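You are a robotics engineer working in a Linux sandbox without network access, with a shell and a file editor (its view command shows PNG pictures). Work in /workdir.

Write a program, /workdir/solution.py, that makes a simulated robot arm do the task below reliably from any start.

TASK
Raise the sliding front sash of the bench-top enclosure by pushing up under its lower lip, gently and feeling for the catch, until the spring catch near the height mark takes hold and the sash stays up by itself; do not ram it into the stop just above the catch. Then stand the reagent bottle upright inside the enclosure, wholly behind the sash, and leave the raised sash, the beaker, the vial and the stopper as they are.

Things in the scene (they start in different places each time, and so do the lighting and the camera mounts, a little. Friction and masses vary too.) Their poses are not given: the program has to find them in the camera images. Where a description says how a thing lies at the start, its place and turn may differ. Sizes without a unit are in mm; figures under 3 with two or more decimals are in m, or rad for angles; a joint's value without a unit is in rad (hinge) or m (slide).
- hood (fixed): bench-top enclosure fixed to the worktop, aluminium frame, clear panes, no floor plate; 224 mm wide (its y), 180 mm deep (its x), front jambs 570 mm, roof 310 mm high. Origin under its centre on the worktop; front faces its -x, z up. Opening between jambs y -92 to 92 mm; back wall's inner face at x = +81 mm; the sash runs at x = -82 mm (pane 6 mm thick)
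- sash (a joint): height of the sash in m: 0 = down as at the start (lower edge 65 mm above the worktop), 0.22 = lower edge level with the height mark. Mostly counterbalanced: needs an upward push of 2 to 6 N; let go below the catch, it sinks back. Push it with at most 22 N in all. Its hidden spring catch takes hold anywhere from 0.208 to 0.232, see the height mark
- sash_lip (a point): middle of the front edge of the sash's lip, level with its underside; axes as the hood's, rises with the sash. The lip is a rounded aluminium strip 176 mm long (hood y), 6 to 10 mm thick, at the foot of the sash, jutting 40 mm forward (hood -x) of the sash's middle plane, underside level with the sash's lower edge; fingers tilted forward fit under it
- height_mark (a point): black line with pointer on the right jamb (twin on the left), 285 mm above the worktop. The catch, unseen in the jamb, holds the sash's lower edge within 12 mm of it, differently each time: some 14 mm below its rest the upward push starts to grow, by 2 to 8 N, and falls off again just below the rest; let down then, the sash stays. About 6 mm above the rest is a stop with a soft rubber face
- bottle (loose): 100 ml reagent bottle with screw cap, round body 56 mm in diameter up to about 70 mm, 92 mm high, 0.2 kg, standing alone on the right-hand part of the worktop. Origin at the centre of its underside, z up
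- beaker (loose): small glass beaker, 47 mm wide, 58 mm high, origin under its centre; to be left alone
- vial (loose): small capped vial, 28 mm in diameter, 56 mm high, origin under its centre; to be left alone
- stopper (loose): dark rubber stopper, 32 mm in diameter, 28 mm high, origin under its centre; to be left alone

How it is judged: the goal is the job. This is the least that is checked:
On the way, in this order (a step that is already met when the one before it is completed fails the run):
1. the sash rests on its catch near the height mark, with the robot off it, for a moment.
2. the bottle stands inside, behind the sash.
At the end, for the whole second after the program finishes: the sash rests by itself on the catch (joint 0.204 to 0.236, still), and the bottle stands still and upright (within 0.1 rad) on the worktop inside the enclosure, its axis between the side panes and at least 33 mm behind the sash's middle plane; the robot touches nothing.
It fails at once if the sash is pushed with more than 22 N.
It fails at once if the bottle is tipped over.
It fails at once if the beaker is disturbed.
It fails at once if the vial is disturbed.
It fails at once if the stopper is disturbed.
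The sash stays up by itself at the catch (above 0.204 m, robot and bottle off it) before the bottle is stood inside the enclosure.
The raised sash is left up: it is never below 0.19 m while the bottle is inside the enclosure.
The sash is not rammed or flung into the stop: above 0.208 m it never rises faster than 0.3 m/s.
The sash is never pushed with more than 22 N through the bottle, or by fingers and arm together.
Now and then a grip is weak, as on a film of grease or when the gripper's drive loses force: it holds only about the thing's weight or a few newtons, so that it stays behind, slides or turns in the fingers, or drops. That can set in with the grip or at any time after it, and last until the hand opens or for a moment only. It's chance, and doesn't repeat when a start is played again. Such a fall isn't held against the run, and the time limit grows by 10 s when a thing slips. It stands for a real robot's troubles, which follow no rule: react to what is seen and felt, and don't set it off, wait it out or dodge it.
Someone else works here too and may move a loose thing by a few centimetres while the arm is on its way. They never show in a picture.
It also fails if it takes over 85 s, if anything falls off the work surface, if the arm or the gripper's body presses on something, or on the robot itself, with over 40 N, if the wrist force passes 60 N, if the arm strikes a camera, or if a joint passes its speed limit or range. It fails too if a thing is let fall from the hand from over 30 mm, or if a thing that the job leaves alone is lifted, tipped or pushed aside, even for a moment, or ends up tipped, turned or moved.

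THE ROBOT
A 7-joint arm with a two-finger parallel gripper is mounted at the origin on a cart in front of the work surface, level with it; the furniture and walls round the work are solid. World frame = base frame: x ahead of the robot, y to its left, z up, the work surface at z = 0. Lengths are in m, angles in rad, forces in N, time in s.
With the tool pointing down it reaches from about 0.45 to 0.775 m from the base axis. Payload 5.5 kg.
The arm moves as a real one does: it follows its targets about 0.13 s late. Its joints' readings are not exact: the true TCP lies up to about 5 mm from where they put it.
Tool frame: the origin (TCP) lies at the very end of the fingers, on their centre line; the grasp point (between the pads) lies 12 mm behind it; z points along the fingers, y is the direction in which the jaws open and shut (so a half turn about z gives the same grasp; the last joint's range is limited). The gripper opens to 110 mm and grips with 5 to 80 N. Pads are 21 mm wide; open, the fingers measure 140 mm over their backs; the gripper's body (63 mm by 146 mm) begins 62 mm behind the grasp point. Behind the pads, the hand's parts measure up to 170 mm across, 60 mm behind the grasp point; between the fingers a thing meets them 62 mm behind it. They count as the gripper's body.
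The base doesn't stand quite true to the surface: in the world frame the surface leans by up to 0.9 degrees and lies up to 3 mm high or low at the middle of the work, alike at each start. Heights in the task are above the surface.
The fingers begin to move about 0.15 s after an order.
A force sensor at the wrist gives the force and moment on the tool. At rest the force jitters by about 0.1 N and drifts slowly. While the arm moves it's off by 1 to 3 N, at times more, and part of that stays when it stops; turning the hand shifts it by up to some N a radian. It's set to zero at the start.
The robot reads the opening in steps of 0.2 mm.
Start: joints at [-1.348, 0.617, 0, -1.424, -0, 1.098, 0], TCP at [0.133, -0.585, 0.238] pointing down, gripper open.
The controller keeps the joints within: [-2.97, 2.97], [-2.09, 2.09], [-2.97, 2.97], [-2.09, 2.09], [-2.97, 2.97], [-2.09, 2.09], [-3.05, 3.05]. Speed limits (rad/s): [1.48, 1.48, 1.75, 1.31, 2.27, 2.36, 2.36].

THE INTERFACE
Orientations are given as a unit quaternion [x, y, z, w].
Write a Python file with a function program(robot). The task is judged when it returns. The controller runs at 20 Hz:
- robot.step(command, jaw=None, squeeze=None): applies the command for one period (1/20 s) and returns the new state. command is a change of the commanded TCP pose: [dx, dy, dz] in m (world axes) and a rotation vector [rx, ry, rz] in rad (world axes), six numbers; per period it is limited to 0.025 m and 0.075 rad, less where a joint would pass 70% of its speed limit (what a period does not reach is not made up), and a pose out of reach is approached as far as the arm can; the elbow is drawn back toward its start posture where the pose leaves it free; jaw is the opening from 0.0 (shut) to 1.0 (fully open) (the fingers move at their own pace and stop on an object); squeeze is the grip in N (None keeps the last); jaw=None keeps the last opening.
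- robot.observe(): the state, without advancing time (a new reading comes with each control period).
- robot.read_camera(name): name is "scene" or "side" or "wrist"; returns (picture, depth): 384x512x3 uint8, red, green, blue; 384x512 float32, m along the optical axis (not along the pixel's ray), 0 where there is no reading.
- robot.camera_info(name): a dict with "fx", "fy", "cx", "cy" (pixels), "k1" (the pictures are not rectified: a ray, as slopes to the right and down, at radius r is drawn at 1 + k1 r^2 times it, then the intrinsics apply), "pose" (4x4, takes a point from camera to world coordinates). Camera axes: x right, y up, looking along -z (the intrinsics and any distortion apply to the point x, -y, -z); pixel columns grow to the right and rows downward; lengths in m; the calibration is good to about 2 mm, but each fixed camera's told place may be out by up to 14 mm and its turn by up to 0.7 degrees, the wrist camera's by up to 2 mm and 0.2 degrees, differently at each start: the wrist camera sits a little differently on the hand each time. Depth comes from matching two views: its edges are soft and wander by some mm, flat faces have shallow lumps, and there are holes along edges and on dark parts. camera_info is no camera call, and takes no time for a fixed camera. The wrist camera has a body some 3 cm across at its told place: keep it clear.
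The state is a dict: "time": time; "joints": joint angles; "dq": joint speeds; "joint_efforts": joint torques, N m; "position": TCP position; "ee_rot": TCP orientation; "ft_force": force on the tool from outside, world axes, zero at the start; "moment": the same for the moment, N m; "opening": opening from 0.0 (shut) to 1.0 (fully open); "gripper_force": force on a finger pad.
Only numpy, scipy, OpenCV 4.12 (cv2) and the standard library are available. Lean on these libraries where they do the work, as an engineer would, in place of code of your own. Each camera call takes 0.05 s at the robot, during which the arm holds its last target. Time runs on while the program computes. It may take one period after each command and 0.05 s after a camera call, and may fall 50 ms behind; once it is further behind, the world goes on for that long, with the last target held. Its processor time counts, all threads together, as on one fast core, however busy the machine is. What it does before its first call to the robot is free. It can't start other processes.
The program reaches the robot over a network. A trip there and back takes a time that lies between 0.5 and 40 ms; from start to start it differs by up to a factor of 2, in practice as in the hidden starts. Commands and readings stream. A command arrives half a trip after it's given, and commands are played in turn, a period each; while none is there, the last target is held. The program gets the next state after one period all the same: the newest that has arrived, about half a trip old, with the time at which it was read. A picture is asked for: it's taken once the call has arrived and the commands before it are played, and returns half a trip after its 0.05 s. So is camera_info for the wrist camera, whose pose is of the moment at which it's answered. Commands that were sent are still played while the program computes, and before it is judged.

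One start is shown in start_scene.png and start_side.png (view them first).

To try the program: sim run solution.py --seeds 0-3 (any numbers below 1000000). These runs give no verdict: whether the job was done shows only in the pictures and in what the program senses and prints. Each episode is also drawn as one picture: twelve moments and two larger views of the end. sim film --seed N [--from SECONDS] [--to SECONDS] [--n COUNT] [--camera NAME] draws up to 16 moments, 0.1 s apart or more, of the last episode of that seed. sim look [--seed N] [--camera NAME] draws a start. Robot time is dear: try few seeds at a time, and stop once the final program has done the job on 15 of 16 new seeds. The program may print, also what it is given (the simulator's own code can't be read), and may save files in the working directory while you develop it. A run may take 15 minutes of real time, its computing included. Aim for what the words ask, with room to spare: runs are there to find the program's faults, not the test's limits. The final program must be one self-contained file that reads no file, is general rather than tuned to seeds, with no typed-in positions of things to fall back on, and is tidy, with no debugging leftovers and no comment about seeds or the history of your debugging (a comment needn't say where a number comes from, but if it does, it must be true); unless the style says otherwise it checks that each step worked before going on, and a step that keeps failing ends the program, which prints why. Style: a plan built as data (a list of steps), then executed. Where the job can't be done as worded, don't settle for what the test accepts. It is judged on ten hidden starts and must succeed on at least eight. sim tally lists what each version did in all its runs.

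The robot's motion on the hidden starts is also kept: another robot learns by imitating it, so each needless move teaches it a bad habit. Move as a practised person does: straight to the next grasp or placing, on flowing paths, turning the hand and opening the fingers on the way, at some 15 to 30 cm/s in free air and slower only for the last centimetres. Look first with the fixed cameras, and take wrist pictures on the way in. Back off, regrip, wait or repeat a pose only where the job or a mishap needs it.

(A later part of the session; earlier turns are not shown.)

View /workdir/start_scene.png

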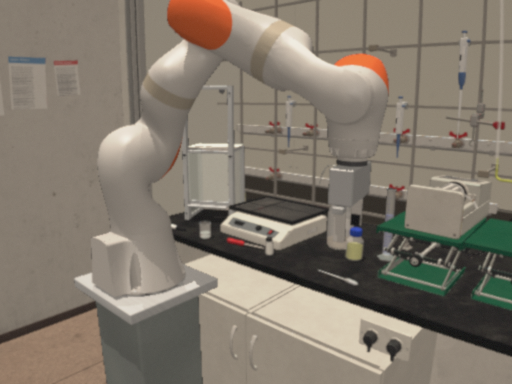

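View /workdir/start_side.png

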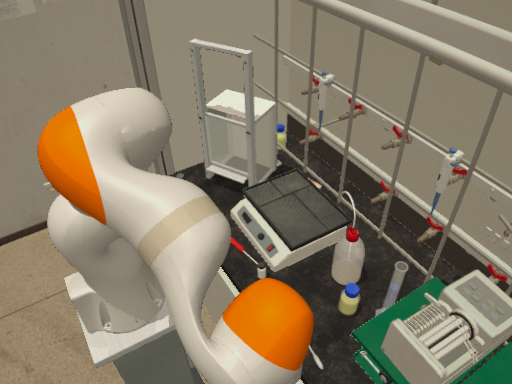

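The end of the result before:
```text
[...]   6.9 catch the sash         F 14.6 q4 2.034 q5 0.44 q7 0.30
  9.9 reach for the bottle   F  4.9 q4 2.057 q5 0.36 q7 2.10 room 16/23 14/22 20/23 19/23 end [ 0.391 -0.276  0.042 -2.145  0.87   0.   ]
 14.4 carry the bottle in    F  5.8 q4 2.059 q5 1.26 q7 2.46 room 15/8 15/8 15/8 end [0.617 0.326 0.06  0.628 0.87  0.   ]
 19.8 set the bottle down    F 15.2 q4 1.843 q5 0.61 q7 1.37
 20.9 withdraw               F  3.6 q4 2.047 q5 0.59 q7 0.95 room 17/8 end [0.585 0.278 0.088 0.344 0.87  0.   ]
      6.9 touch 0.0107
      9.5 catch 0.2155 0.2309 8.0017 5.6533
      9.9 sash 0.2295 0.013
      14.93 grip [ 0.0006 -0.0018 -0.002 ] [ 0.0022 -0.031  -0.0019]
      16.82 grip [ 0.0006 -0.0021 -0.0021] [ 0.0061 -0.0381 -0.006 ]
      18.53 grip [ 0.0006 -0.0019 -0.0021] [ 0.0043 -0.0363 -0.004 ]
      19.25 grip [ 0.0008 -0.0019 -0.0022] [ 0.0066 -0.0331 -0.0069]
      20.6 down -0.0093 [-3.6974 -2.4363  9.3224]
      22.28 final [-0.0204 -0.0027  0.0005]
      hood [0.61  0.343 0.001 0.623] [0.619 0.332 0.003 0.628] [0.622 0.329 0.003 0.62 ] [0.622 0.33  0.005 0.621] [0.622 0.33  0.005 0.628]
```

```bash
cd /workdir && cat base.py
```

```bash
cd /workdir && cat job.py; cat dev.py show.py brief.py
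```

```text
"""Raise the enclosure's sash onto its catch, then stand the reagent bottle inside.

A hand pose is six numbers: TCP x, y, z, then yaw, forward tilt and sideways lean.
The enclosure stands so close that the wrist cannot retreat straight toward the base,
so the hand works from a slant and swings in; paths are optimised for reach and clearance.
"""
from collections import Counter
from dataclasses import dataclass, replace
from typing import Callable

import cv2
import numpy as np
from scipy import ndimage
from scipy.interpolate import BSpline
from scipy.optimize import least_squares
from scipy.spatial import cKDTree
from scipy.spatial.transform import Rotation

cv2.setNumThreads(1)

# Robot
DT = 0.05
SHOULDER = np.array([0.0, 0.0, 0.36])
WRIST_TO_TCP = 0.284
MIN_REACH, MAX_REACH = 0.423, 0.78      # shoulder to wrist centre
JOINT_AXES = np.array([(0, 0, 1), (0, 1, 0), (0, 0, 1), (0, -1, 0), (0, 0, 1), (0, 1, 0), (0, 0, 1.0)])
LINK_LENGTHS = (0.36, 0, 0.42, 0, 0.40, 0, WRIST_TO_TCP)
JOINT_SPEEDS = np.array([1.48, 1.48, 1.75, 1.31, 2.27, 2.36, 2.36])
MAX_GAP = 0.110
PAD_BACK = 0.012                        # TCP to grasp point
PAD_HALF_WIDTH = 0.0105
CAMERA = np.array([-0.07, 0.0, -0.138])  # the wrist camera's nominal place, in tool axes
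FINGER_SPHERES = 6                      # the first spheres of the hand's model
YAW, TILT, LEAN = 3, 4, 5               # places in a pose
FLIP = np.diag([-1.0, 1.0, -1.0])       # tool axes when pointing down
UP = np.array([0.0, 0.0, 1.0])

# Enclosure, in its own frame
SASH_X, LIP_X, LIP_Z = -0.082, -0.122, 0.065
FRAME_TOP, FRAME_WIDTH = 0.570, 0.224
CATCH_LOW, CATCH_HIGH = 0.208, 0.232
DOORWAY = np.array([[(-0.125, -0.075, 0.04), (-0.075, 0.075, 0.25)]])    # a box that the raised sash leaves empty

# Bottle: radius and height along its outline, cap included, as the wrist camera shows it
BOTTLE_PROFILE = np.array([(0, 0), (27, 0), (27, 62), (17, 78), (18, 84), (18, 103), (0, 103)]) / 1000
BOTTLE_HEIGHT, BOTTLE_WIDTH = BOTTLE_PROFILE[-1, 1], 0.056

# Motion
FREE_SPEED, CARRY_SPEED, ACCELERATION = 0.29, 0.22, 0.55
MARGIN = 0.03                           # clearance that paths try to keep
SAFE_HEIGHT = 0.085                     # above the loose things, wherever they may have been put
BUMP_FORCE = 12.0
GRASP_TILT, GRASP_HEIGHT = 0.87, 0.053
SQUEEZE, FIRM_SQUEEZE = 30.0, 70.0
LIFT_SPEED, FEEL_SPEED, MAX_PUSH = 0.15, 0.022, 17.0
FEEL_FROM = CATCH_LOW - 0.024           # the catch is felt from some 14 mm below its rest
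GRASP_GAP, RELEASE_GAP = 0.090, 0.080
HOVER = 0.009                           # the bottle's height before it is let down


class Failure(Exception):
    """A step did not work."""


# ---------------------------------------------------------------- geometry

def orientation(poses):
    """Rotation matrices of one pose or of an array of poses."""
    angles = poses[..., 3:] * [1, -1, -1]
    matrices = Rotation.from_euler("ZYX", angles.reshape(-1, 3)).as_matrix()
    return matrices.reshape(poses.shape[:-1] + (3, 3)) @ FLIP


def make_pose(position, matrix):
    return np.r_[position, Rotation.from_matrix(matrix @ FLIP).as_euler("ZYX") * [1, -1, -1]]


def measured_pose(state):
    return make_pose(state["position"], Rotation.from_quat(state["ee_rot"]).as_matrix())


def wrist_of(poses):
    return poses[..., :3] - WRIST_TO_TCP * orientation(poses)[..., 2]


def reach_of(poses):
    return np.linalg.norm(wrist_of(poses) - SHOULDER, axis=-1)


def twist(start, end):
    """Shift and rotation vector from one pose to another."""
    return np.r_[end[:3] - start[:3], Rotation.from_matrix(orientation(end) @ orientation(start).T).as_rotvec()]


def joint_change(joints, motion):
    """The least change of the joints that gives the TCP this small twist."""
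    matrix, point, axes, points = np.eye(3), np.zeros(3), [], []
    for axis, turn, length in zip(JOINT_AXES, Rotation.from_rotvec(JOINT_AXES * joints[:, None]).as_matrix(), LINK_LENGTHS):
        axes.append(matrix @ axis)
        points.append(point)
        matrix = matrix @ turn
        point = point + length * matrix[:, 2]
    return np.linalg.pinv(np.c_[np.cross(axes, point - np.array(points)), axes].T) @ motion


def box_distance(points, boxes):
    """Signed distance of each point (..., 3) to each box (n, 2, 3)."""
    x, y, z = (np.maximum(boxes[:, 0, i] - points[..., i, None], points[..., i, None] - boxes[:, 1, i])
               for i in range(3))
    outside = np.sqrt(np.maximum(x, 0) ** 2 + np.maximum(y, 0) ** 2 + np.maximum(z, 0) ** 2)
    return outside + np.minimum(np.maximum(np.maximum(x, y), z), 0)


@dataclass
class Hood:
    origin: np.ndarray
    yaw: float
    sash: float = 0.0

    @property
    def axes(self):
        c, s = np.cos(self.yaw), np.sin(self.yaw)
        return np.array([[c, -s, 0], [s, c, 0], [0, 0, 1]])

    def local(self, points):
        return (points - self.origin) @ self.axes

    def world(self, points):
        return np.asarray(points) @ self.axes.T + self.origin

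    def boxes(self):
        """Jamb, side pane, back post, back wall, roof, top bar, sash pane and lip of the left half."""
        edge = LIP_Z + self.sash
        return np.array([[(-0.096, 0.092, -0.1), (-0.068, 0.112, FRAME_TOP)],
                         [(-0.068, 0.099, -0.1), (0.090, 0.101, 0.310)],
                         [(0.074, 0.092, -0.1), (0.090, 0.106, 0.310)],
                         [(0.081, -0.1, -0.1), (0.090, 0.106, 0.310)],
                         [(-0.068, -0.1, 0.300), (0.090, 0.106, 0.310)],
                         [(-0.096, -0.1, 0.552), (-0.068, 0.112, FRAME_TOP)],
                         [(-0.085, -0.1, edge), (-0.079, 0.092, edge + 0.24)],
                         [(LIP_X, -0.1, edge), (-0.079, 0.088, edge + 0.008)]])

    def distance(self, points):
        local = self.local(points)
        local[..., 1] = np.abs(local[..., 1])
        return box_distance(local, self.boxes()).min(-1)


@dataclass
class Bottle:
    base: np.ndarray
    axis: np.ndarray

    def from_tool(self, pose):
        matrix = orientation(pose)
        return Bottle(matrix @ self.base + pose[:3], matrix @ self.axis)

    def to_tool(self, pose):
        matrix = orientation(pose)
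        return Bottle((self.base - pose[:3]) @ matrix, self.axis @ matrix)

    @property
    def top(self):
        return self.base + BOTTLE_HEIGHT * self.axis

    @property
    def lean(self):
        return np.arccos(np.clip(self.axis[2], -1, 1))

    def distance(self, points):
        """Signed distance to the bottle's surface."""
        height = (points - self.base) @ self.axis
        radial = np.linalg.norm(points - self.base - height[..., None] * self.axis, axis=-1)
        (r0, h0), (dr, dh) = BOTTLE_PROFILE[:-1].T, np.diff(BOTTLE_PROFILE, axis=0).T
        r, h = radial[..., None] - r0, height[..., None] - h0
        along = np.clip((r * dr + h * dh) / (dr ** 2 + dh ** 2), 0, 1)
        distance = np.sqrt(((r - along * dr) ** 2 + (h - along * dh) ** 2).min(-1))
        inside = radial < np.interp(height, BOTTLE_PROFILE[1:-1, 1], BOTTLE_PROFILE[1:-1, 0], left=0, right=0)
        return np.where(inside, -distance, distance)


# ---------------------------------------------------------------- perception

@dataclass
class View:
    """The trustworthy pixels of one picture, as points in the world."""
    points: np.ndarray
    colours: np.ndarray
    eye: np.ndarray
    spacing: float              # the angle between neighbouring points
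    hand: np.ndarray = None     # for a wrist picture, the hand's pose

    def part(self, mask):
        return replace(self, points=self.points[mask], colours=self.colours[mask])


def pixel_rays(info, shape):
    """Per pixel, the point in camera axes at unit depth."""
    pixels = np.mgrid[:shape[0], :shape[1]][::-1].reshape(2, -1).T.astype(np.float32)
    matrix = np.array([[info["fx"], 0, info["cx"]], [0, info["fy"], info["cy"]], [0, 0, 1]])
    slopes = cv2.undistortPoints(pixels[:, None], matrix, np.array([info["k1"], 0, 0, 0]))[:, 0]
    return np.c_[slopes[:, 0], -slopes[:, 1], -np.ones(len(slopes))].reshape(*shape, 3)


def make_view(picture, depth, rays, pose, stride=1):
    kernel = np.ones((3, 3), np.uint8)
    spread = cv2.dilate(depth, kernel) - cv2.erode(np.where(depth > 0, depth, np.float32(99)), kernel)
    part = np.s_[::stride, ::stride]
    good = ((depth > 0) & (depth < 2.2) & (spread < 0.025 * depth))[part]
    points = (rays[part][good] * depth[part][good, None]) @ pose[:3, :3].T + pose[:3, 3]
    return View(points, picture[part][good], pose[:3, 3], stride * np.ptp(rays[len(rays) // 2, :, 0]) / rays.shape[1])


def levelled(view):
    """The view with a fixed camera's height error taken out, so that the worktop is z = 0."""
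    points = view.points
    flat = points[(np.abs(points[:, 2]) < 0.035) & (np.hypot(points[:, 0], points[:, 1]) < 0.9)][::5]
    plane = np.array([0, 0, np.median(flat[:, 2])])
    for tolerance in (0.015, 0.008, 0.005):
        near = flat[np.abs(flat[:, :2] @ plane[:2] + plane[2] - flat[:, 2]) < tolerance]
        plane = np.linalg.lstsq(np.c_[near[:, :2], np.ones(len(near))], near[:, 2], rcond=None)[0]
    return replace(view, points=points - np.outer(points[:, :2] @ plane[:2] + plane[2], UP))


def thinned(points, cell, least=1):
    """The mean point of each cube of that size that holds enough points."""
    keys = np.floor(points / cell).astype(np.int64) @ [1 << 40, 1 << 20, 1]
    _, index, counts = np.unique(keys, return_inverse=True, return_counts=True)
    sums = np.stack([np.bincount(index, points[:, i], len(counts)) for i in range(3)], axis=1)
    return (sums / counts[:, None])[counts >= least]


def clusters(points, cell):
    """Split points into groups that hang together as seen from above."""
    if not len(points):
        return []
    cells = ((points[:, :2] - points[:, :2].min(0)) / cell).astype(int)
    grid = np.zeros(cells.max(0) + 1, bool)
    grid[tuple(cells.T)] = True
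    labels, count = ndimage.label(grid, np.ones((3, 3)))
    return [points[labels[tuple(cells.T)] == i + 1] for i in range(count)]


def fit_hood(view, hood, scales):
    """Refine the enclosure's pose on a view; returns it with the number of points that agree."""
    local = hood.local(view.points)
    near = (np.abs(local[:, 0] + 0.02) < 0.14) & (np.abs(local[:, 1]) < 0.14) & (local[:, 2] < 0.6)
    points = thinned(view.points[near], 0.006)
    floor = points[np.abs(points[:, 2] - hood.origin[2]) < 0.012, 2]
    height = np.median(floor) if len(floor) > 30 else hood.origin[2]
    points = points[(points[:, 2] > height + 0.02) & (hood.distance(points) < 0.03)]
    if len(points) < 60:
        return hood, 0
    points = points[::len(points) // 500 + 1]

    # Only the faces that are turned to the camera can have been seen.
    half = hood.boxes()
    half[:, 0, 1] = np.maximum(half[:, 0, 1], 0)
    mirrored = half.copy()
    mirrored[:, :, 1] = -half[:, ::-1, 1]
    eye, faces = hood.local(view.eye), []
    for box in np.vstack([half, mirrored]):
        for axis in range(3):
            for end, sign in ((0, -1), (1, 1)):
                if sign * (eye[axis] - box[end, axis]) > 0 and box[end, axis] != 0:
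                    faces.append(box.copy())
                    faces[-1][:, axis] = box[end, axis]
    faces = np.array(faces)

    def posed(x):
        return Hood(np.r_[hood.world([x[0], x[1], 0])[:2], height], hood.yaw + x[2], hood.sash)

    def misfit(step, x, nearest):
        local = posed(x + step).local(points)
        return np.r_[np.linalg.norm(local - np.clip(local, nearest[:, 0], nearest[:, 1]), axis=1),
                     (x + step) * [0.1, 0.1, 0.02]]

    x = np.zeros(3)
    for stage, scale in enumerate(scales):
        if stage == 1:      # sideways the front looks much the same, so search for the best shift
            shifts = np.outer(np.arange(-0.028, 0.029, 0.004), [0, 1, 0])
            apart = box_distance(posed(x).local(points[::2]) - shifts[:, None], faces).min(-1)
            x = x + shifts[np.argmin(np.minimum(apart, 0.008).sum(1) + 0.2 * np.abs(shifts[:, 1]))]
        nearest = faces[box_distance(posed(x).local(points), faces).argmin(1)]
        x = x + least_squares(misfit, np.zeros(3), loss="soft_l1" if stage == 0 else "cauchy", f_scale=scale,
                              x_scale=[0.01, 0.01, 0.05], max_nfev=5, args=(x, nearest)).x
    agreeing = box_distance(posed(x).local(points), faces).min(1) < 1.5 * scales[-1]
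    return posed(x), agreeing.sum() * (agreeing.mean() > 0.6)


def find_hood(view):
    """Find the enclosure by the free-standing bar that tops its front frame."""
    points = view.points
    level = points[(np.abs(points[:, 2] - FRAME_TOP + 0.012) < 0.022) & (np.hypot(*points[:, :2].T) < 0.9)]
    best = None, 0
    for bar in clusters(level, 0.015):
        if len(bar) < 20:
            continue
        centre, size, angle = cv2.minAreaRect(bar[:, :2].astype(np.float32))
        if not (0.7 * FRAME_WIDTH < max(size) < 1.25 * FRAME_WIDTH and min(size) < 0.07):
            continue
        yaw = np.radians(angle) + (np.pi / 2 if size[0] > size[1] else 0)
        inward = np.array([np.cos(yaw), np.sin(yaw)])
        inward *= np.sign(inward @ centre)
        guess = Hood(np.r_[centre - SASH_X * inward, 0.0], np.arctan2(inward[1], inward[0]))
        best = max(best, fit_hood(view, guess, (0.005, 0.006, 0.005)), key=lambda fit: fit[1])
    return best


def cap_blue(colours):
    red, green, blue = colours.astype(int).T
    return (blue > 1.45 * red + 8) & (blue > 1.3 * green + 5)


def find_caps(view):
    """Groups of blue points of the size of the bottle's cap, low over the worktop and in reach."""
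    blue = view.points[cap_blue(view.colours)]
    blue = blue[(blue[:, 2] < 0.3) & (blue[:, 2] > -0.01) & (np.hypot(blue[:, 0], blue[:, 1]) < 0.85)]
    return [cap for cap in clusters(blue, 0.01) if len(cap) >= 8 and np.ptp(cap, axis=0).max() < 0.07]


def fit_bottle(view, cap, likely_axis):
    """Fit the bottle's shape to a close view around a cap; None if it does not fit."""
    centre = cap.mean(0)
    near = (np.linalg.norm(view.points - centre, axis=1) < 0.11) & (view.points[:, 2] > 0.008)
    points = thinned(view.points[near], 0.003)
    points = points[::len(points) // 600 + 1]
    cap = cap[::len(cap) // 150 + 1]

    def support(bottle):
        return (np.abs(bottle.distance(points)) < 0.003).sum()

    def refined(axis):
        top = centre + axis * (np.percentile((cap - centre) @ axis, 85))
        across = np.linalg.svd(axis[None])[2][1:]
        guess = Bottle(top - BOTTLE_HEIGHT * axis, axis)
        used = np.vstack([cap, points[guess.distance(points) < 0.008]])

        def posed(x):
            new = axis + x[3:] @ across
            new /= np.linalg.norm(new)
            return Bottle(top + x[:3] - BOTTLE_HEIGHT * new, new)

        return posed(least_squares(lambda x: np.r_[posed(x).distance(used), 0.003 * x[3:]], np.zeros(5),
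                                   loss="soft_l1", f_scale=0.001, x_scale=[1, 1, 1, 20, 20], max_nfev=7).x)
< truncated lines 346-468 >
...res):
    lengths = path_lengths(path)
    return np.array([np.interp(shares * lengths[-1], lengths, column) for column in path.T]).T


def optimise_path(guess, clearance, leaving=None, keep=(), in_view=None, effort=25):
    """Bend a rough path, ends kept, into a short smooth one that stays in reach and clear.

    leaving is the direction (pose change per metre) at the start; keep lists
    the parts of the pose that stay as in the rough path; in_view is a point that the wrist
    camera should see on the last stretch.
    """
    count, shares = 11, spacing(42)
    knots = np.r_[0, 0, 0, spacing(count - 2), 1, 1, 1]
    spline = BSpline(knots, np.eye(count), 3)
    basis = spline(shares)
    guess = resampled(np.asarray(guess), shares)
    controls = np.linalg.lstsq(basis, guess, rcond=None)[0]
    controls[[0, -1]] = guess[[0, -1]]
    length = path_lengths(guess)[-1]
    free = np.ones((count, 6), bool)
    free[[0, -1]] = False
    if leaving is not None:
        controls[1], free[1] = controls[0] + leaving * length * knots[4] / 3, False
    free[:, list(keep)] = False
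    stretch_and_bend = np.vstack([spline(shares, 1), 0.11 * spline(shares, 2)]) * np.tile(np.gradient(shares), 2)[:, None] ** 0.5
    smooth = np.kron(np.linalg.qr(stretch_and_bend, mode="r"), np.diag([1, 1, 1, 0.14, 0.2, 0.2])) * 0.1 / np.sqrt(length + 0.1)
    nudge = 1e-4

    def unpacked(x):
        controls[free] = x
        return basis @ controls

    # The ends may lie in tight or low places: what is asked for grows with the distance from them.
    along = length * shares[:, None]

    def eased(wanted, ends, slope):
        return np.minimum(wanted, np.minimum(ends[0] + slope * along, ends[1] + slope * (length - along)))

    margin = eased(MARGIN, clearance(guess[[0, -1]]), 0.25)
    floor = eased(SAFE_HEIGHT + clearance.spheres[:, 3], clearance.centres(guess[[0, -1]])[..., 2], 0.4)

    def penalties(poses, centres, nearest):
        lack = np.maximum(margin - clearance.at(centres, nearest), 0)
        reach = reach_of(poses)[..., None]
        terms = [lack * (0.5 + 3 * lack / np.maximum(margin, 0.01)),
                 0.5 * np.maximum(floor - centres[..., 2], 0).max(-1, keepdims=True),
                 12 * np.maximum(np.maximum(MIN_REACH - reach, reach - MAX_REACH), 0)]
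        if in_view is not None:
            x, y, z = np.moveaxis(((in_view - poses[..., None, :3]) @ orientation(poses))[..., 0, :] - CAMERA, -1, 0)
            hidden = np.maximum(np.stack([x - 0.45 * z, np.abs(y) - 0.55 * z], axis=-1), 0)
            terms.append(0.6 * hidden * (length - along < 0.2))
        return np.concatenate(terms, axis=-1)

    last = {}

    def residuals(x):
        poses = unpacked(x)
        centres = clearance.centres(poses)
        last["nearest"] = clearance.clutter.nearest(centres)
        last["penalties"] = penalties(poses, centres, last["nearest"])
        return np.r_[smooth @ controls.ravel(), last["penalties"].ravel()]

    def jacobian(x):
        poses = unpacked(x) + nudge * np.eye(6)[:, None]
        slopes = (penalties(poses, clearance.centres(poses), last["nearest"]) - last["penalties"]) / nudge
        rows = np.einsum("dsk,sc->skcd", slopes, basis).reshape(-1, count * 6)
        return np.vstack([smooth, rows])[:, free.ravel()]

    scale = np.tile([0.02, 0.02, 0.02, 0.12, 0.12, 0.12], (count, 1))[free]
    origin = controls[free].copy()
    fit = least_squares(lambda x: residuals(origin + x), np.zeros(len(origin)), lambda x: jacobian(origin + x),
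                        x_scale=scale, max_nfev=effort, ftol=3e-3)
    controls[free] = origin + fit.x
    return spline(spacing(120)) @ controls


def is_clear(path, clearance, wanted):
    """Whether the path is in reach and has the wanted room, or as much as its ends have."""
    room = clearance(path)
    return (room > np.minimum(wanted, np.minimum(room[0], room[-1]) - 0.001)).all() and reach_of(path).min() > MIN_REACH - 0.003


def checked_room(path, clearance):
    """The least room at each point of a path that can be driven."""
    room = clearance(path)
    if (room < np.minimum(0.001, room[0] - 0.004)).any() or reach_of(path).min() < MIN_REACH - 0.008:
        raise Failure("there is no clear path in reach")
    return room.min(1)


def swung(poses, side):
    """The poses, yawed to one side (-1: pointing right) as far as the wrist needs to be in reach."""
    poses = np.array(poses)
    for _ in range(60):
        short = reach_of(poses) < MIN_REACH + 0.004
        if not short.any():
            break
        poses[short, 3] += 0.04 * side
    return poses


def grid(*ranges):
    return (values.ravel() for values in np.meshgrid(*ranges))


def best_pose(poses, score, clearance, wanted_room, previous):
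    """The pose with the best score, less what it lacks in room and how far it is from the previous choice."""
    if previous is not None:
        apart = np.abs(poses - previous)
        score = score - apart @ [2, 2, 0, 0.3, 0.3, 0.3] - 2 * np.maximum(apart[:, 3:].max(1) - 0.25, 0)
    best = np.argsort(-score)[:160]
    room = clearance(poses[best]).min(1)
    return poses[best[np.argmax(score[best] + 30 * np.minimum(room - wanted_room, 0))]]


def lifting_pose(hood, clearance, previous):
    """The pose just under the lip, with well tilted fingers that can go straight up from there."""
    tilt, lean, offset = grid(np.arange(0.5, 0.79, 0.028), np.arange(-0.42, 0.71, 0.07), np.arange(-0.05, 0.051, 0.025))
    overlap, below = 0.017, 0.006
    local = np.c_[LIP_X + overlap - PAD_HALF_WIDTH * np.cos(tilt), offset,
                  LIP_Z - below - overlap / np.tan(tilt) - PAD_HALF_WIDTH * np.sin(tilt)]
    poses = np.c_[hood.world(local), np.full(len(tilt), hood.yaw), tilt, lean]
    slack = np.linalg.norm(wrist_of(poses)[:, :2], axis=1) - MIN_REACH
    score = -2 * (0.78 - tilt) ** 2 - 0.5 * np.abs(lean) - 0.8 * np.abs(offset) + 40 * np.minimum(slack, 0)
    return best_pose(poses, score, lambda poses: clearance(poses)[:, FINGER_SPHERES:], 0.018, previous)


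def usual_grip():
    """The bottle in tool axes when it is held by its body with the hand tilted."""
    axis = UP @ orientation(np.array([0, 0, 0, 0, GRASP_TILT, 0]))
    return Bottle(-PAD_BACK * UP - GRASP_HEIGHT * axis, axis)


def centred(grip):
    """The grip as the flat pads make it: the bottle's axis midway between them."""
    axis = grip.axis * [1, 0, 1] / np.hypot(grip.axis[0], grip.axis[2])
    return Bottle(grip.top * [1, 0, 1] - BOTTLE_HEIGHT * axis, axis)


def standing_poses(grip, bases, yaws):
    """Hand poses, at these yaws, in which the gripped bottle stands upright on these points."""
    poses = np.zeros((len(yaws), 6))
    x, y, z = grip.axis
    poses[:, YAW], poses[:, TILT], poses[:, LEAN] = yaws, np.arctan2(-x, np.hypot(y, z)), np.arctan2(-y, -z)
    poses[:, :3] = bases - orientation(poses) @ grip.base
    return poses


def grasp_pose(bottle, clearance, previous):
    """A slanting grasp with reach to spare, by preference with the wrist toward the enclosure."""
    bearing = np.arctan2(bottle.base[1], bottle.base[0])
    swing = np.arange(-1.7, 1.71, 0.05)
    poses = standing_poses(usual_grip(), bottle.base, bearing + swing)
    reach, slack = reach_of(poses), np.linalg.norm(wrist_of(poses)[:, :2], axis=1) - MIN_REACH - 0.02
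    score = (40 * np.minimum(np.minimum(reach - MIN_REACH, MAX_REACH - reach), 0) + 8 * np.minimum(slack, 0)
             - 0.25 * np.abs(np.abs(swing) - 0.9) - 0.25 * (swing > 0))
    return best_pose(poses, score, clearance, 0.018, previous)


def standing_pose(grip, base, start, clearance):
    """The pose nearest to the start in which the gripped bottle stands upright on a point."""
    poses = standing_poses(grip, base, np.arctan2(base[1], base[0]) + np.arange(-1.7, 1.71, 0.05))
    score = 60 * np.minimum(reach_of(poses) - MIN_REACH, 0) - 0.3 * np.abs(poses[:, YAW] - start[YAW])
    return best_pose(poses, score, clearance, 0.012, None)


def placing_pose(grip, hood, clearance, previous):
    """The pose that holds the bottle just over the worktop, well behind the sash."""
    depth, offset, swing = grid(np.arange(-0.026, 0.025, 0.005), (-0.01, 0, 0.01), np.arange(-0.15, 0.151, 0.05))
    poses = standing_poses(grip, hood.world(np.c_[depth, offset, np.full(len(depth), HOVER)]), hood.yaw + swing)
    score = 40 * np.minimum(reach_of(poses) - MIN_REACH - 0.002, 0) - 3 * np.abs(depth + 0.016) - 3 * np.abs(offset) - 0.3 * np.abs(swing)
    return best_pose(poses, score, clearance, 0.017, previous)


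# ---------------------------------------------------------------- the arm

class Arm:
    """Sends poses, follows paths at a comfortable pace and takes wrist pictures."""

    def __init__(self, robot):
        self.robot = robot
        self.state = robot.observe()
        self.pose = measured_pose(self.state)
        self.earlier, self.expected = self.pose, self.pose.copy()    # a model of the arm's lag
        self.trail = []
        self.speed, self.heading = 0.0, None
        self.jaw, self.squeeze = None, None
        self.lens = robot.camera_info("wrist")
        self.mount = np.linalg.inv(self.frame(self.pose)) @ self.lens["pose"]
        self.rays = None

    @staticmethod
    def frame(pose):
        return np.block([[orientation(pose), pose[:3, None]], [np.array([0, 0, 0, 1.0])]])

    @property
    def force(self):
        return np.asarray(self.state["ft_force"])

    @property
    def gap(self):
        return self.state["opening"] * MAX_GAP

    def send(self, pose):
        before = self.state["time"]
        self.state = self.robot.step(twist(self.pose, pose), jaw=self.jaw, squeeze=self.squeeze)
        for _ in range(min(max(round((self.state["time"] - before) / DT), 1), 20)):
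            self.expected += 0.47 * (0.75 * self.earlier + 0.25 * self.pose - self.expected)
            self.earlier = self.pose
        self.pose = np.array(pose)
        self.trail.append(self.pose)

    def make_up_lost_motion(self):
        """The controller drops what it cannot do in a period: notice it, so that the next command adds it."""
        scale = np.array([1, 1, 1, 0.3, 0.3, 0.3])
        error = measured_pose(self.state) - self.expected
        error[3] = (error[3] + np.pi) % (2 * np.pi) - np.pi
        tolerance = 0.001 + 0.35 * np.linalg.norm((self.pose - self.expected) * scale)
        lost = 0.4 * error * max(0.0, 1 - tolerance / (np.linalg.norm(error * scale) + 1e-9))
        self.pose, self.earlier, self.expected = self.pose + lost, self.earlier + lost, self.expected + lost

    def joint_speed_limit(self, heading):
        """The path speed that keeps the joints at about half their speed limits."""
        joints = np.asarray(self.state["joints"])
        joints = joints + joint_change(joints, twist(measured_pose(self.state), self.pose))
        rates = joint_change(joints, twist(self.pose, self.pose + 1e-3 * heading)) / 1e-3
        return 0.55 / np.max(np.abs(rates) / JOINT_SPEEDS)

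    def rise(self, distance):
        self.send(self.pose + [0, 0, distance, 0, 0, 0])

    def stop(self):
        """Take back what the arm has not yet done."""
        self.speed, self.heading = 0.0, None
        pose = measured_pose(self.state)
        pose[YAW] += 2 * np.pi * round((self.pose[YAW] - pose[YAW]) / (2 * np.pi))
        self.send(self.pose + (pose - self.pose) * min(1, 0.02 / (np.linalg.norm(pose[:3] - self.pose[:3]) + 1e-9)))

    def brake(self):
        """Come to rest along the present heading."""
        while self.heading is not None and self.speed > 0.06:
            self.speed -= 0.06
            self.send(self.pose + self.heading * self.speed * DT)
        self.hold(1)

    def move_jaw(self, gap, squeeze=None):
        """Start the fingers toward that gap and wait until they are there or have stopped."""
        self.jaw, self.squeeze = gap / MAX_GAP, squeeze or self.squeeze
        for period in range(30):
            before = self.gap
            self.hold(1)
            if abs(self.gap - gap) < 0.01 or (period > 4 and abs(self.gap - before) < 0.0005):
                return

    def hold(self, periods):
        self.speed, self.heading = 0.0, None
        for _ in range(periods):
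            self.send(self.pose)

    def follow(self, path, top_speed, room):
        """Move along a path, slower in bends and tight places; yields what is left of it each period."""
        lengths = path_lengths(path)
        steps = np.diff(lengths)
        tangents = np.diff(path * [1, 1, 1, 0.2, 0.2, 0.2], axis=0) / steps[:, None]
        ahead, behind = (tangents[np.searchsorted(lengths, lengths + shift).clip(0, len(steps) - 1)] for shift in (0.012, -0.012))
        bend = np.linalg.norm(ahead - behind, axis=1) / 0.024
        limit = np.minimum(top_speed, np.sqrt(ACCELERATION / (bend + 1e-6)).clip(0.04))
        limit = np.minimum(limit, np.interp(room, [0.006, 0.024], [0.09, FREE_SPEED]))
        limit[-1] = 0.0
        for i in reversed(range(len(steps))):
            limit[i] = min(limit[i], np.sqrt(limit[i + 1] ** 2 + 2 * 0.7 * ACCELERATION * steps[i]))
        done = 0.0
        while done < lengths[-1]:
            allowed = np.interp(done + self.speed * DT / 2, lengths, limit)
            if self.heading is not None:
                allowed = min(allowed, self.joint_speed_limit(self.heading))
            self.speed = max(min(self.speed + ACCELERATION * DT, allowed), 0.015)
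            done = min(done + self.speed * DT, lengths[-1])
            i = min(np.searchsorted(lengths, done), len(steps)) - 1
            self.heading = (path[i + 1] - path[i]) / steps[i]
            self.make_up_lost_motion()
            self.send(path[i] + self.heading * (done - lengths[i]))
            yield np.vstack([self.pose, path[i + 1:]]), lengths[-1] - done
        self.speed, self.heading = 0.0, None

    def snap(self):
        """Take a wrist picture; develop() turns it into a view."""
        before = self.robot.observe()
        picture, depth = self.robot.read_camera("wrist")
        return picture, depth, before, self.robot.observe()

    def look(self):
        return self.develop(self.snap())

    def develop(self, shot):
        picture, depth, before, after = shot
        if self.rays is None:
            self.rays = pixel_rays(self.lens, depth.shape)
        share = np.clip(1 - 0.042 / max(after["time"] - before["time"], DT), 0, 1)    # when it was exposed
        pose = measured_pose(before)
        pose = pose + share * (measured_pose(after) - pose)
        view = make_view(picture, depth, self.rays, self.frame(pose) @ self.mount, stride=3)
        tool = (view.points - pose[:3]) @ orientation(pose)
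        finger = np.abs(np.abs(tool[:, 1]) - after["opening"] * MAX_GAP / 2 - 0.009) < 0.013
        own = (finger & (np.abs(tool[:, 0]) < 0.016) & (tool[:, 2] < 0.012)) | (
            (np.abs(tool[:, 0]) < 0.03) & (tool[:, 2] < -0.058))
        view.hand = pose
        return view.part(~own)
```

```text


# ---------------------------------------------------------------- the job

class Job:
    """What is known of the scene, and the steps that work on it."""

    def __init__(self, robot):
        self.robot, self.arm = robot, Arm(robot)
        self.rays = {}
        self.clutter = Clutter()
        self.hood = None
        self.bottle = None          # where it stands, or stood before it was picked up
        self.grip = None            # while it is held, the bottle in tool axes
        self.slipping = False       # whether it has moved in the fingers
        self.lip_level = None       # the TCP's height when the fingers touch the lip of the shut sash
        self.free_force = None      # the sensor's reading just before that touch

    # -- seeing

    def fixed_views(self):
        for name in ("side", "scene"):
            picture, depth = self.robot.read_camera(name)
            info = self.robot.camera_info(name)
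            if name not in self.rays:
                self.rays[name] = pixel_rays(info, depth.shape)
            yield levelled(make_view(picture, depth, self.rays[name], info["pose"]))

    def note_clutter(self, points, pad=0.0):
        points = points[(points[:, 2] > 0.015 + pad / 2) & (points[:, 2] < 0.55) & (np.hypot(*points[:, :2].T) < 0.85)]
        points = thinned(points, 0.008 + 0.4 * pad, 2)
        local = self.hood.local(points)
        keep = (np.abs(local[:, :2]) > [0.09 + 2 * pad, 0.122 + 2 * pad]).any(1) & (self.hood.distance(points) > 0.015 + 2 * pad)
        if self.bottle is not None and self.grip is None:
            keep &= self.bottle.distance(points) > 0.012 + 2 * pad
        self.clutter.add(points[keep], pad)

    def see_hood(self, view):
        hood, support = fit_hood(view, self.hood, (0.003, 0.004, 0.003, 0.002))
        if support > 100:
            self.hood = hood
        return support > 100

    def see_sash(self, view):
        """Measure the sash's height by the top of its lip; a lip that is out of sight has sunk."""
        local = self.hood.local(view.points)
        lip = (np.abs(local[:, 0] - LIP_X - 0.021) < 0.007) & (np.abs(local[:, 1]) < 0.07) & (local[:, 2] > 0.05)
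        self.hood.sash = max(np.median(local[lip, 2]) - LIP_Z - 0.006, 0.0) if lip.sum() > 30 else 0.0

    def see_bottle(self, view):
        bottle = find_bottle(view, self.bottle)
        if bottle is not None:
            self.bottle = Bottle(bottle.top - BOTTLE_HEIGHT * UP, UP) if bottle.lean < 0.25 else bottle
            self.clutter.remove(self.bottle.distance(self.clutter.points) < 0.012 + 2 * self.clutter.pads)
        return bottle is not None

    def spot_bottle(self, views):
        """Place the bottle roughly, by its cap in the fixed cameras' views."""
        caps = [cap for view in views for cap in find_caps(view) if cap[:, 2].max() < 0.24]
        if caps:
            top = np.median(max(caps, key=len), axis=0)
            self.bottle = Bottle(np.r_[top[:2], max(top[2] - BOTTLE_HEIGHT, 0)], UP)
        return bool(caps)

    def see_grip(self, view):
        """Check the held bottle in a wrist view; True if it has moved in the fingers."""
        bottle = find_bottle(view, self.grip.from_tool(view.hand))
        grip = None if bottle is None else bottle.to_tool(view.hand)
        if grip is None or grip.distance(-PAD_BACK * UP) > 0 or self.arm.gap < 0.02:
            self.grip, self.bottle = None, bottle or self.bottle
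            raise Failure("the bottle has slipped out of the hand")
        DBG('grip', grip.top - self.grip.top, grip.axis - self.grip.axis)
        moved = np.linalg.norm((grip.top - self.grip.top)[[0, 2]]) > 0.004
        if moved:
            self.grip, self.slipping, self.arm.squeeze = centred(grip), True, FIRM_SQUEEZE
        return moved

    def bottle_is_placed(self):
        x, y, z = self.hood.local(self.bottle.base)
        return self.bottle.lean < 0.1 and SASH_X + 0.04 < x < 0.06 and abs(y) < 0.07 and abs(z) < 0.01

    # -- moving

    def clearance(self, gap, bottle=None):
        return Clearance(hand_spheres(gap, self.grip), self.hood, self.clutter, bottle)

    def travel(self, aim, routes, speed, keep=(), looks=(), see=None, watch=None, in_view=None):
        """Go to aim(previous goal) -> (goal, clearance) by the first clear path of routes(goal, clearance).

        At each distance from the end in looks a wrist view goes to see(); if that reports news,
        the rest of the path is adjusted. watch(distance left) is called every period.
        """
        arm, looks = self.arm, list(looks)
        goal, clearance = aim(None)
        tried = []
        for path in routes(goal, clearance):
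            tried.append(path)
            if is_clear(path, clearance, 0.007):
                break
        else:
            path = optimise_path(max(tried, key=lambda path: clearance(path)[5:-5].min()), clearance, None, keep, in_view)
        steps = arm.follow(path, speed, checked_room(path, clearance))
        shot, news, calm = None, False, arm.force
        while (step := next(steps, None)) is not None:
            rest, left = step
            if np.linalg.norm(arm.force - calm) > BUMP_FORCE:
                back = -0.002 * arm.heading
                arm.stop()
                for _ in range(6):
                    arm.send(arm.pose + back)
                raise Failure("the hand bumped into something")
            if watch:
                watch(left)
            if news and left > 0.004:
                news = False
                goal, clearance = aim(goal)
                path = retargeted(resampled(rest, spacing(60)), goal)
                if not is_clear(path, clearance, 0.012):
                    path = optimise_path(path, clearance, arm.heading, keep, in_view, effort=8)
                steps = arm.follow(path, speed, checked_room(path, clearance))
            elif shot:
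                news, shot = see(arm.develop(shot), left), None
            elif looks and left < looks[0]:
                looks = [distance for distance in looks if distance < left]
                shot = arm.snap()

    def slide(self, speed):
        """One period up or down under the lip, giving way sideways so that the fingers don't wedge."""
        force = self.arm.force - self.free_force
        sideways = np.linalg.norm(force[:2]) + 1e-9
        give = 3e-5 * force[:2] * max(0.0, 1 - (1.0 + 0.2 * abs(force[2])) / sideways)
        self.arm.send(self.arm.pose + np.r_[give, speed * DT, 0, 0, 0])
        return self.arm.force - self.free_force

    def lower_fingers(self, height, top_speed):
        """Go down until the fingers are where they would carry the sash at that height."""
        speed = 0.0
        while (left := self.arm.pose[2] - self.lip_level - height) > 0:
            speed = min(speed + 0.025, top_speed, 0.02 + np.sqrt(0.5 * left))
            self.slide(-speed)

    # -- steps

    def survey(self):
        views, hand = [], self.arm.pose[:2]
        for view in self.fixed_views():
            along = np.clip(view.points[:, :2] @ hand / (hand @ hand), 0, 1)
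            views.append(view.part(np.linalg.norm(view.points[:, :2] - along[:, None] * hand, axis=1) > 0.19))
        for view in views:
            self.hood, support = find_hood(view)
            if support > 200:
                break
        else:
            raise Failure("the enclosure is not to be seen")
        self.spot_bottle(views)
        for view in views:
            self.note_clutter(view.points, pad=0.01)

    def reach_under_lip(self):
        arm = self.arm
        arm.jaw, arm.squeeze = 0.0, 15.0

        def aim(previous):
            clearance = self.clearance(0, self.bottle)
            return lifting_pose(self.hood, clearance, previous), clearance

        def routes(goal, clearance):
            guess = arc(arm.pose, goal, 0.19)
            share = np.linspace(0, 1, len(guess))
            if abs(goal[LEAN]) < 0.1 and goal[TILT] > 0.58:
                # With reach to spare the hand turns early and tilts late.
                guess[:, YAW] = np.interp(share, [0, 0.85], [arm.pose[YAW], goal[YAW]])
                guess[:, TILT] = arm.pose[TILT] + share ** 2.5 * (goal - arm.pose)[TILT]
                yield optimise_path(guess, clearance, keep=[YAW])
            # Else it tilts early, into line with the forearm: the elbow then follows it and the wrist stays unwound.
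            guess = arc(arm.pose, goal, 0.19)
            guess[:, TILT] = np.interp(share, [0, 0.3, 1], [arm.pose[TILT], 0.6, goal[TILT]])
            guess[:, LEAN] = arm.pose[LEAN] + share ** 3 * (goal - arm.pose)[LEAN]
            guess[1:-1] = swung(guess[1:-1], side_of(goal))
            yield optimise_path(guess, clearance, keep=[TILT, LEAN])

        def see(view, left):
            found = self.see_hood(view)
            if left > 0.5 and self.bottle is not None:
                self.see_bottle(view)
            self.note_clutter(view.points)
            return found

        self.travel(aim, routes, FREE_SPEED, looks=(0.68, 0.25, 0.1), see=see)

    def lift_sash(self):
        """Push the sash up briskly to just below where the catch can begin."""
        arm = self.arm
        arm.hold(1)
        self.free_force, start = arm.force, arm.pose[2]
        self.lip_level, searching, speed = start + 0.013, True, 0.0
        while (left := FEEL_FROM - (arm.pose[2] - self.lip_level)) > 0:
            speed = min(speed + 0.025, 0.05 if searching else LIFT_SPEED, np.sqrt(FEEL_SPEED ** 2 + 0.6 * left))
            force, height = self.slide(speed), arm.state["position"][2]
            if searching and height > start + 0.005 and force[2] < -2.0:
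                self.lip_level, searching = height - 0.001, False
            searching &= height < start + 0.02
            if np.linalg.norm(force) > MAX_PUSH:
                arm.stop()
                raise Failure("the sash is stuck")
        DBG('touch', self.lip_level - start)

    def feel_for_catch(self):
        """Creep up until the push has grown and fallen off again; a firm resistance ends it too."""
        arm, pushes, end = self.arm, [0.0], CATCH_HIGH + 0.011
        onset, plain, peak = None, 0.0, 0.0
        while (height := arm.state["position"][2] - self.lip_level) < end:
            force = self.slide(np.interp(pushes[-1], [8, 13], [FEEL_SPEED, 0.009]))
            if np.linalg.norm(force) > MAX_PUSH:
                break
            pushes.append(-force[2])
            if len(pushes) < 8:
                continue
            if onset is None:
                plain = np.median(pushes[3:])
            extra = np.mean(pushes[-3:]) - plain
            peak = max(peak, extra)
            if onset is None:
                onset = height if extra > 1.0 else None
            elif extra < 0.3 * peak and height - onset < 0.005:
                onset, peak = None, 0.0
            elif extra < 0.3 * peak:
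                end = min(end, height + 0.005)
        DBG('catch', onset, height, peak, plain)
        arm.send(np.r_[arm.pose[:2], arm.state["position"][2], arm.pose[3:]])

    def catch_sash(self):
        """Feel for the catch, take the fingers down, and see that the sash stays."""
        for _ in range(2):
            self.feel_for_catch()
            self.lower_fingers(self.arm.pose[2] - self.lip_level - 0.020, 0.08)
            view = self.arm.look()
            self.see_sash(view)
            over_fingers = self.hood.sash - (view.hand[2] - self.lip_level)
            DBG('sash', self.hood.sash, over_fingers)
            if self.hood.sash > CATCH_LOW - 0.006 and over_fingers > 0.007:
                return
            if over_fingers < -0.015:
                break
            self.lower_fingers(FEEL_FROM, 0.07)
        raise Failure("the sash did not stay up")

    def reach_for_bottle(self):
        arm, start = self.arm, self.arm.pose.copy()
        if self.bottle is None or self.bottle.lean > 0.25:
            raise Failure("the bottle is not to be seen standing")

        def aim(previous):
            goal = grasp_pose(self.bottle, self.clearance(GRASP_GAP), previous)
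            return goal, self.clearance(GRASP_GAP, self.bottle)

        def routes(goal, clearance):
            guess = arc(start, goal, 0.2)
            share = np.linspace(0, 1, len(guess))
            if self.hood.distance(start[:3]) < 0.03:
                guess[:, :3] -= np.outer(np.interp(share, [0, 0.1, 0.4], [0, 0.05, 0]), self.hood.axes[:, 0])
            if side_of(goal) == side_of(start):
                yield optimise_path([start, *swung(guess[1:-1], side_of(goal)), goal], clearance, in_view=self.bottle.top)
            # Held more upright, the hand can pass closer to the base.
            guess[:, TILT:] *= np.interp(share, [0, 0.3, 0.65, 1], [1, 0.3, 0.3, 1])[:, None]
            yield optimise_path(guess, clearance, in_view=self.bottle.top)
            yield optimise_path(guess, clearance, keep=[TILT], in_view=self.bottle.top)

        def see(view, left):
            seen = self.see_bottle(view)
            if (not seen and left < 0.07) or self.bottle.lean > 0.25:
                raise Failure("the bottle is not standing where it was")
            self.note_clutter(view.points)
            return True

        def open_when_clear(left):
            if np.linalg.norm(arm.pose[:3] - start[:3]) > 0.1 or left < 0.2:
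                arm.jaw = GRASP_GAP / MAX_GAP

        self.travel(aim, routes, FREE_SPEED, (), (0.3, 0.14, 0.05), see, open_when_clear, self.bottle.top)

    def grasp_bottle(self):
        arm = self.arm
        arm.move_jaw(0.0, SQUEEZE)
        if abs(arm.gap - BOTTLE_WIDTH) > 0.008:
            raise Failure("the fingers missed the bottle")
        self.grip, self.slipping = centred(self.bottle.to_tool(arm.pose)), False

    def carry_bottle_in(self):
        arm, start, gap = self.arm, self.arm.pose.copy(), self.arm.gap
        keep, rising = [TILT, LEAN], np.r_[UP, 0, 0, 0]

        def aim(previous):
            clearance = self.clearance(BOTTLE_WIDTH)
            return placing_pose(self.grip, self.hood, clearance, previous), clearance

        def routes(goal, clearance):
            for side in (side_of(start), -side_of(start)):
                door = np.r_[self.hood.world([-0.15, 0.02 * side - 0.03, 0.11]), goal[3:]]
                if np.linalg.norm(goal[:3] - start[:3]) < 0.17:
                    door = goal + 0.01 * rising
                guess = np.vstack([arc(start, door, 0.18), goal])
                if side == side_of(start):
                    guess[1:-1] = swung(guess[1:-1], side)
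                else:
                    guess[:-1, YAW] = np.linspace(start[YAW], swung([door], side)[0, YAW], len(guess) - 1)
                yield optimise_path(guess, clearance, rising, keep)

        def see(view, left):
            slipped = self.see_grip(view)
            if slipped and np.linalg.norm(arm.pose[:2] - self.bottle.base[:2]) < min(0.15, left / 3):
                raise Failure("the bottle is slipping in the fingers")
            view = view.part(self.grip.from_tool(view.hand).distance(view.points) > 0.012)
            found = self.see_hood(view)
            self.note_clutter(view.points)
            if found and (box_distance(self.hood.local(view.points), DOORWAY) < 0).sum() > 200:
                self.hood.sash = 0.0
                raise Failure("the way into the enclosure is blocked")
            return found or slipped

        lifted = False

        def feel(left):
            nonlocal gap, lifted
            lift_off = not lifted and arm.pose[2] > start[2] + 0.035
            if lift_off or abs(arm.gap - gap) > 0.002:
                gap, lifted = arm.gap, True
                see(arm.look(), left)

        self.travel(aim, routes, CARRY_SPEED, keep, (0.5, 0.2, 0.06), see, feel)

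    def set_bottle_down(self):
        """Lower the bottle until the worktop takes it, and let go."""
        arm = self.arm
        arm.hold(1)
        calm, start = arm.force, arm.pose[2]
        while arm.force[2] - calm[2] < 2.5:
            gone = start - arm.pose[2]
            if gone > HOVER + 0.006:
                break       # a loose grip slides instead of pressing
            arm.rise(-DT * np.interp(gone, [HOVER - 0.006, HOVER - 0.003], [0.03, 0.008]))
        DBG('down', arm.state["position"][2] - start, arm.force - calm)
        if arm.force[2] - calm[2] < 1.0:
            self.see_grip(arm.look())
            if self.grip.from_tool(arm.pose).base[2] > self.hood.origin[2] + 0.004:
                raise Failure("the worktop was not felt")
        arm.stop()
        self.bottle, self.grip = self.grip.from_tool(arm.pose), None
        arm.move_jaw(RELEASE_GAP)
        if arm.gap < BOTTLE_WIDTH + 0.01:
            raise Failure("the fingers do not open")

    def withdraw(self):
        """Leave much as the hand came in, until the fingers are well clear of the bottle."""
        clearance, way = self.clearance(RELEASE_GAP, self.bottle), np.array(self.arm.trail[::-1])
        fingers = self.bottle.distance(clearance.centres(way)[:, :FINGER_SPHERES]).min(1)
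        clear = (fingers > 0.027) & (clearance(way).min(1) > 0.008)
        way = way[:max(np.argmax(clear), 1) + 1]
        self.travel(lambda _: (way[-1], clearance), lambda *_: [optimise_path(way, clearance)], CARRY_SPEED)

    def check_result(self):
        self.arm.hold(1)
        if not (self.see_bottle(self.arm.look()) and self.bottle_is_placed()):
            raise Failure("the bottle is not seen standing inside")
        DBG('final', self.hood.local(self.bottle.base))

    # -- recoveries; one may return the step to go on with

    def look_at_hood_again(self):
        view = self.arm.look()
        self.see_sash(view)
        self.see_hood(view)
        self.note_clutter(view.points)

    def let_sash_down(self):
        """If the sash rides on the fingers, take it down gently."""
        self.see_sash(self.arm.look())
        if abs(self.hood.sash - (self.arm.pose[2] - self.lip_level)) < 0.015:
            self.lower_fingers(-0.012, 0.1)
        self.look_at_hood_again()

    def put_bottle_back(self):
        """Stand the held bottle where it was picked up, or near to the worktop's same spot."""
        start, clearance = self.arm.pose, self.clearance(BOTTLE_WIDTH)
        goal = standing_pose(self.grip, self.bottle.base + HOVER * UP, start, clearance)
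        self.travel(lambda _: (goal, clearance),
                    lambda *_: [optimise_path(arc(start, goal, 0.18), clearance, keep=[TILT, LEAN])], CARRY_SPEED)
        self.set_bottle_down()

    def regain_bottle(self):
        """After a slip or a miss: go on if the bottle is still in hand, else find out where it is."""
        arm = self.arm
        if self.grip is not None:
            view = arm.look()
            self.see_grip(view)
            self.see_hood(view)
            if not self.slipping or np.linalg.norm(arm.pose[:2] - self.bottle.base[:2]) > 0.25:
                return "carry the bottle in"
            self.put_bottle_back()
        arm.move_jaw(RELEASE_GAP if self.hood.distance(arm.pose[:3]) < 0.1 else GRASP_GAP)
        for attempt in range(4):
            before = self.bottle
            seen = before is not None and self.see_bottle(arm.look())
            if not seen and not self.spot_bottle(self.fixed_views()):
                raise Failure("the bottle is not to be seen")
            if before is None or np.linalg.norm(self.bottle.top - before.top) < (0.004 if seen else 0.02):
                break
            arm.hold(3)     # it may still be rolling
        return "withdraw" if self.bottle_is_placed() else None


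@dataclass
class Step:
    name: str
    action: Callable
    recovery: Callable = None   # done when the action fails
    resume_at: str = None       # the step to go on with after that; by default this one


PLAN = [
    Step("survey", Job.survey),
    Step("reach under the lip", Job.reach_under_lip, Job.look_at_hood_again),
    Step("lift the sash", Job.lift_sash, Job.let_sash_down, "reach under the lip"),
    Step("catch the sash", Job.catch_sash, Job.let_sash_down, "reach under the lip"),
    Step("reach for the bottle", Job.reach_for_bottle, Job.regain_bottle),
    Step("grasp the bottle", Job.grasp_bottle, Job.regain_bottle, "reach for the bottle"),
    Step("carry the bottle in", Job.carry_bottle_in, Job.regain_bottle, "reach for the bottle"),
    Step("set the bottle down", Job.set_bottle_down, Job.regain_bottle, "reach for the bottle"),
    Step("withdraw", Job.withdraw),
    Step("check the result", Job.check_result, Job.regain_bottle, "reach for the bottle"),
]
MAX_FAILURES = 5    # of any one step


def program(robot):
    job, failures = Job(robot), Counter()
    names = [step.name for step in PLAN]
    index, recovering = 0, False
    while index < len(PLAN):
        step = PLAN[index]
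        DBG(step.name + recovering * '*')
        try:
            if recovering:
                resume_at = step.recovery(job) if step.recovery else None
                index, recovering = names.index(resume_at or step.resume_at or step.name), False
            else:
                step.action(job)
                index += 1
        except Failure as failure:
            print(f"{step.name}: {failure}")
            DBG('FAIL', str(failure))
            job.arm.brake()
            failures[step.name] += 1
            if failures[step.name] >= MAX_FAILURES:
                print(f"Giving up: '{step.name}' keeps failing.")
                return
            recovering = True
    print("Done: the sash is on its catch and the bottle stands inside.")
import pickle,glob,time,numpy as np
np.set_printoptions(precision=3,suppress=True,linewidth=200)
G={'__name__':'sol'}
import sys,types
M=types.ModuleType('sol'); sys.modules['sol']=M; G=M.__dict__
exec(compile(open('/workdir/solution.py').read(),'solution.py','exec'),G)
class Rec:
    def __init__(s,r): s.r=r; s.log=[]; s.pics=[]; s.ev=[]
    def step(s,c,jaw=None,squeeze=None):
        st=s.r.step(c,jaw=jaw,squeeze=squeeze); s.log.append((np.array(c),jaw,st)); return st
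    def observe(s): return s.r.observe()
    def camera_info(s,n):
        i=s.r.camera_info(n); s.ev.append(('info',n,i)); return i
    def read_camera(s,n):
        b=s.r.observe(); p=s.r.read_camera(n); s.pics.append((n,*p,b,s.r.observe(),len(s.log))); return p
def program(robot):
    r=Rec(robot)
    def now(): return r.log[-1][2]['time'] if r.log else 0
    def wrap(name,fmt):
        if name not in G: return
        f=G[name]
        def g(*a,**k):
            t=time.process_time(); o=f(*a,**k); r.ev.append((name,now(),time.process_time()-t,fmt(a,k,o))); return o
        G[name]=g
    wrap('fit_hood',lambda a,k,o:(np.r_[o[0].origin,o[0].yaw,o[0].sash],o[1]))
    wrap('fit_bottle',lambda a,k,o:o and np.r_[o.base,o.axis])
    wrap('lifting_pose',lambda a,k,o:o)
    wrap('grasp_pose',lambda a,k,o:o)
    wrap('optimise_path',lambda a,k,o:len(o)); wrap('checked_room',lambda a,k,o:(a[0],a[1](a[0])))
    G['DBG']=lambda *a: r.ev.append(('dbg',now(),0,a))
    try: G['program'](r)
    finally:
        ev=r.ev
        k=len(glob.glob('/workdir/data/r_*.pkl')); pickle.dump((r.log,r.pics,ev),open(f'/workdir/data/r_{k}.pkl','wb')); print('saved',k)
import pickle,sys,glob,numpy as np,cv2
import solution as S
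np.set_printoptions(legacy='1.25',precision=4,suppress=True,linewidth=220)
def load(k): return pickle.load(open(f'data/r_{k}.pkl','rb'))
def plot(series,t,H=220,W=1500):
    ims=[]
    for name,ys in series:
        ys=np.atleast_2d(np.array(ys).T).T if np.ndim(ys)>1 else np.array(ys)[:,None]
        im=np.full((H,W,3),255,np.uint8); lo,hi=ys.min(),ys.max()+1e-9
        X=(t-t[0])/(t[-1]-t[0])*(W-70)+60
        for s in range(int(t[0])+1,int(t[-1])+1):
            x=int((s-t[0])/(t[-1]-t[0])*(W-70)+60); im[:,x]=220; cv2.putText(im,str(s),(x,H-3),0,.4,(0,0,0))
        for v in np.linspace(lo,hi,5):
            y=int(H-15-(v-lo)/(hi-lo)*(H-30)); im[y]=220; cv2.putText(im,'%.3f'%v,(0,y),0,.4,(0,0,0))
        for y,c in zip(ys.T,[(0,0,255),(0,160,0),(255,0,0),(0,0,0),(200,0,200),(0,160,200),(160,160,0)]):
            cv2.polylines(im,[np.c_[X,H-15-(y-lo)/(hi-lo)*(H-30)].astype(np.int32)],False,c,1,cv2.LINE_AA)
        cv2.putText(im,name,(70,14),0,.5,(0,0,0)); ims.append(im)
    return np.vstack(ims)
def events(k):
    for e in load(k)[2]:
        if e[0]=='info': continue
        if e[0] in('optimise_path','lifting_pose','grasp_pose'): continue
        if e[0]=='checked_room':
            p,c=e[3]; i=c.min(1).argmin(); print(f'{e[1]:.2f} path cpu {e[2]:.3f} len {S.path_lengths(p)[-1]:.3f} room {c.min():.4f}@{i}/{c[i].argmin()} reach {S.reach_of(p).min():.4f}',p[-1])
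        else: print(f'{e[1]:.2f} {e[0]} cpu {e[2]:.3f}',e[3])
if __name__=='__main__':
    k=sys.argv[1]; log,pics,ev=load(k); events(k)
    g=lambda n:np.array([l[2][n] for l in log]); t=g('time'); P=g('position')
    v=np.r_[0,np.linalg.norm(np.diff(P,axis=0),axis=1)/np.maximum(np.diff(t),1e-3)]
    m=(t>=float(sys.argv[2]))&(t<=float(sys.argv[3])) if len(sys.argv)>2 else t>-1
    cv2.imwrite('a.png',plot([('force',g('ft_force')[m]),('z',P[m,2]),('speed',v[m].clip(0,.5)),('joints',g('joints')[m]),('gap mm, grip',np.c_[g('opening')*110,g('gripper_force')][m])],t[m]))
    w=[p[1][...,::-1] for p in pics if p[0]=='wrist']
    if w:
        w=[cv2.resize(x,None,fx=.75,fy=.75) for x in w]; w+=[w[0]*0]*(-len(w)%4); cv2.imwrite('b.png',np.vstack([np.hstack(w[i:i+4]) for i in range(0,len(w),4)]))
from show import *
for k in sys.argv[1:]:
    log,pics,ev=load(k); print('== run',k)
    g=lambda n:np.array([l[2][n] for l in log]); t=g('time'); F=np.linalg.norm(g('ft_force'),axis=1); q=g('joints')
    marks=[(e[1],e[3][0]) for e in ev if e[0]=='dbg' and len(e[3])==1]+[(t[-1]+.01,'')]
    for (a,n),(b,_) in zip(marks,marks[1:]):
        m=(t>a)&(t<=b)
        if not m.any(): continue
        E=[e for e in ev if e[0]!='info' and a<=e[1]<b]; P=[e[3] for e in E if e[0]=='checked_room']
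        o=f'{a:5.1f} {n:22s} F {F[m].max():4.1f} q4 {abs(q[m,3]).max():.3f} q5 {abs(q[m,4]).max():.2f} q7 {abs(q[m,6]).max():.2f}'
        if P: o+=' room '+' '.join(f'{c[:,6:].min()*1e3:.0f}/{c[:,6:].min(0).argmin()+6}' for p,c in P)+' end '+str(P[-1][0][-1].round(3))
        print(o)
    for e in ev:
        if e[0]=='dbg' and len(e[3])>1 and (e[3][0]!='grip' or np.linalg.norm(e[3][1])>.0015): print('     ',round(e[1],2),*[np.round(x,4) if not isinstance(x,(str,type(None))) else x for x in e[3]])
    H=[e[3] for e in ev if e[0]=='fit_hood' and e[3][1]>100]; print('      hood',*[h[0][:4].round(3) for h in H])
    B=[e[3] for e in ev if e[0]=='fit_bottle']; print('      bottle',*[b if b is None else b[:3].round(3) for b in B[:4]])
```

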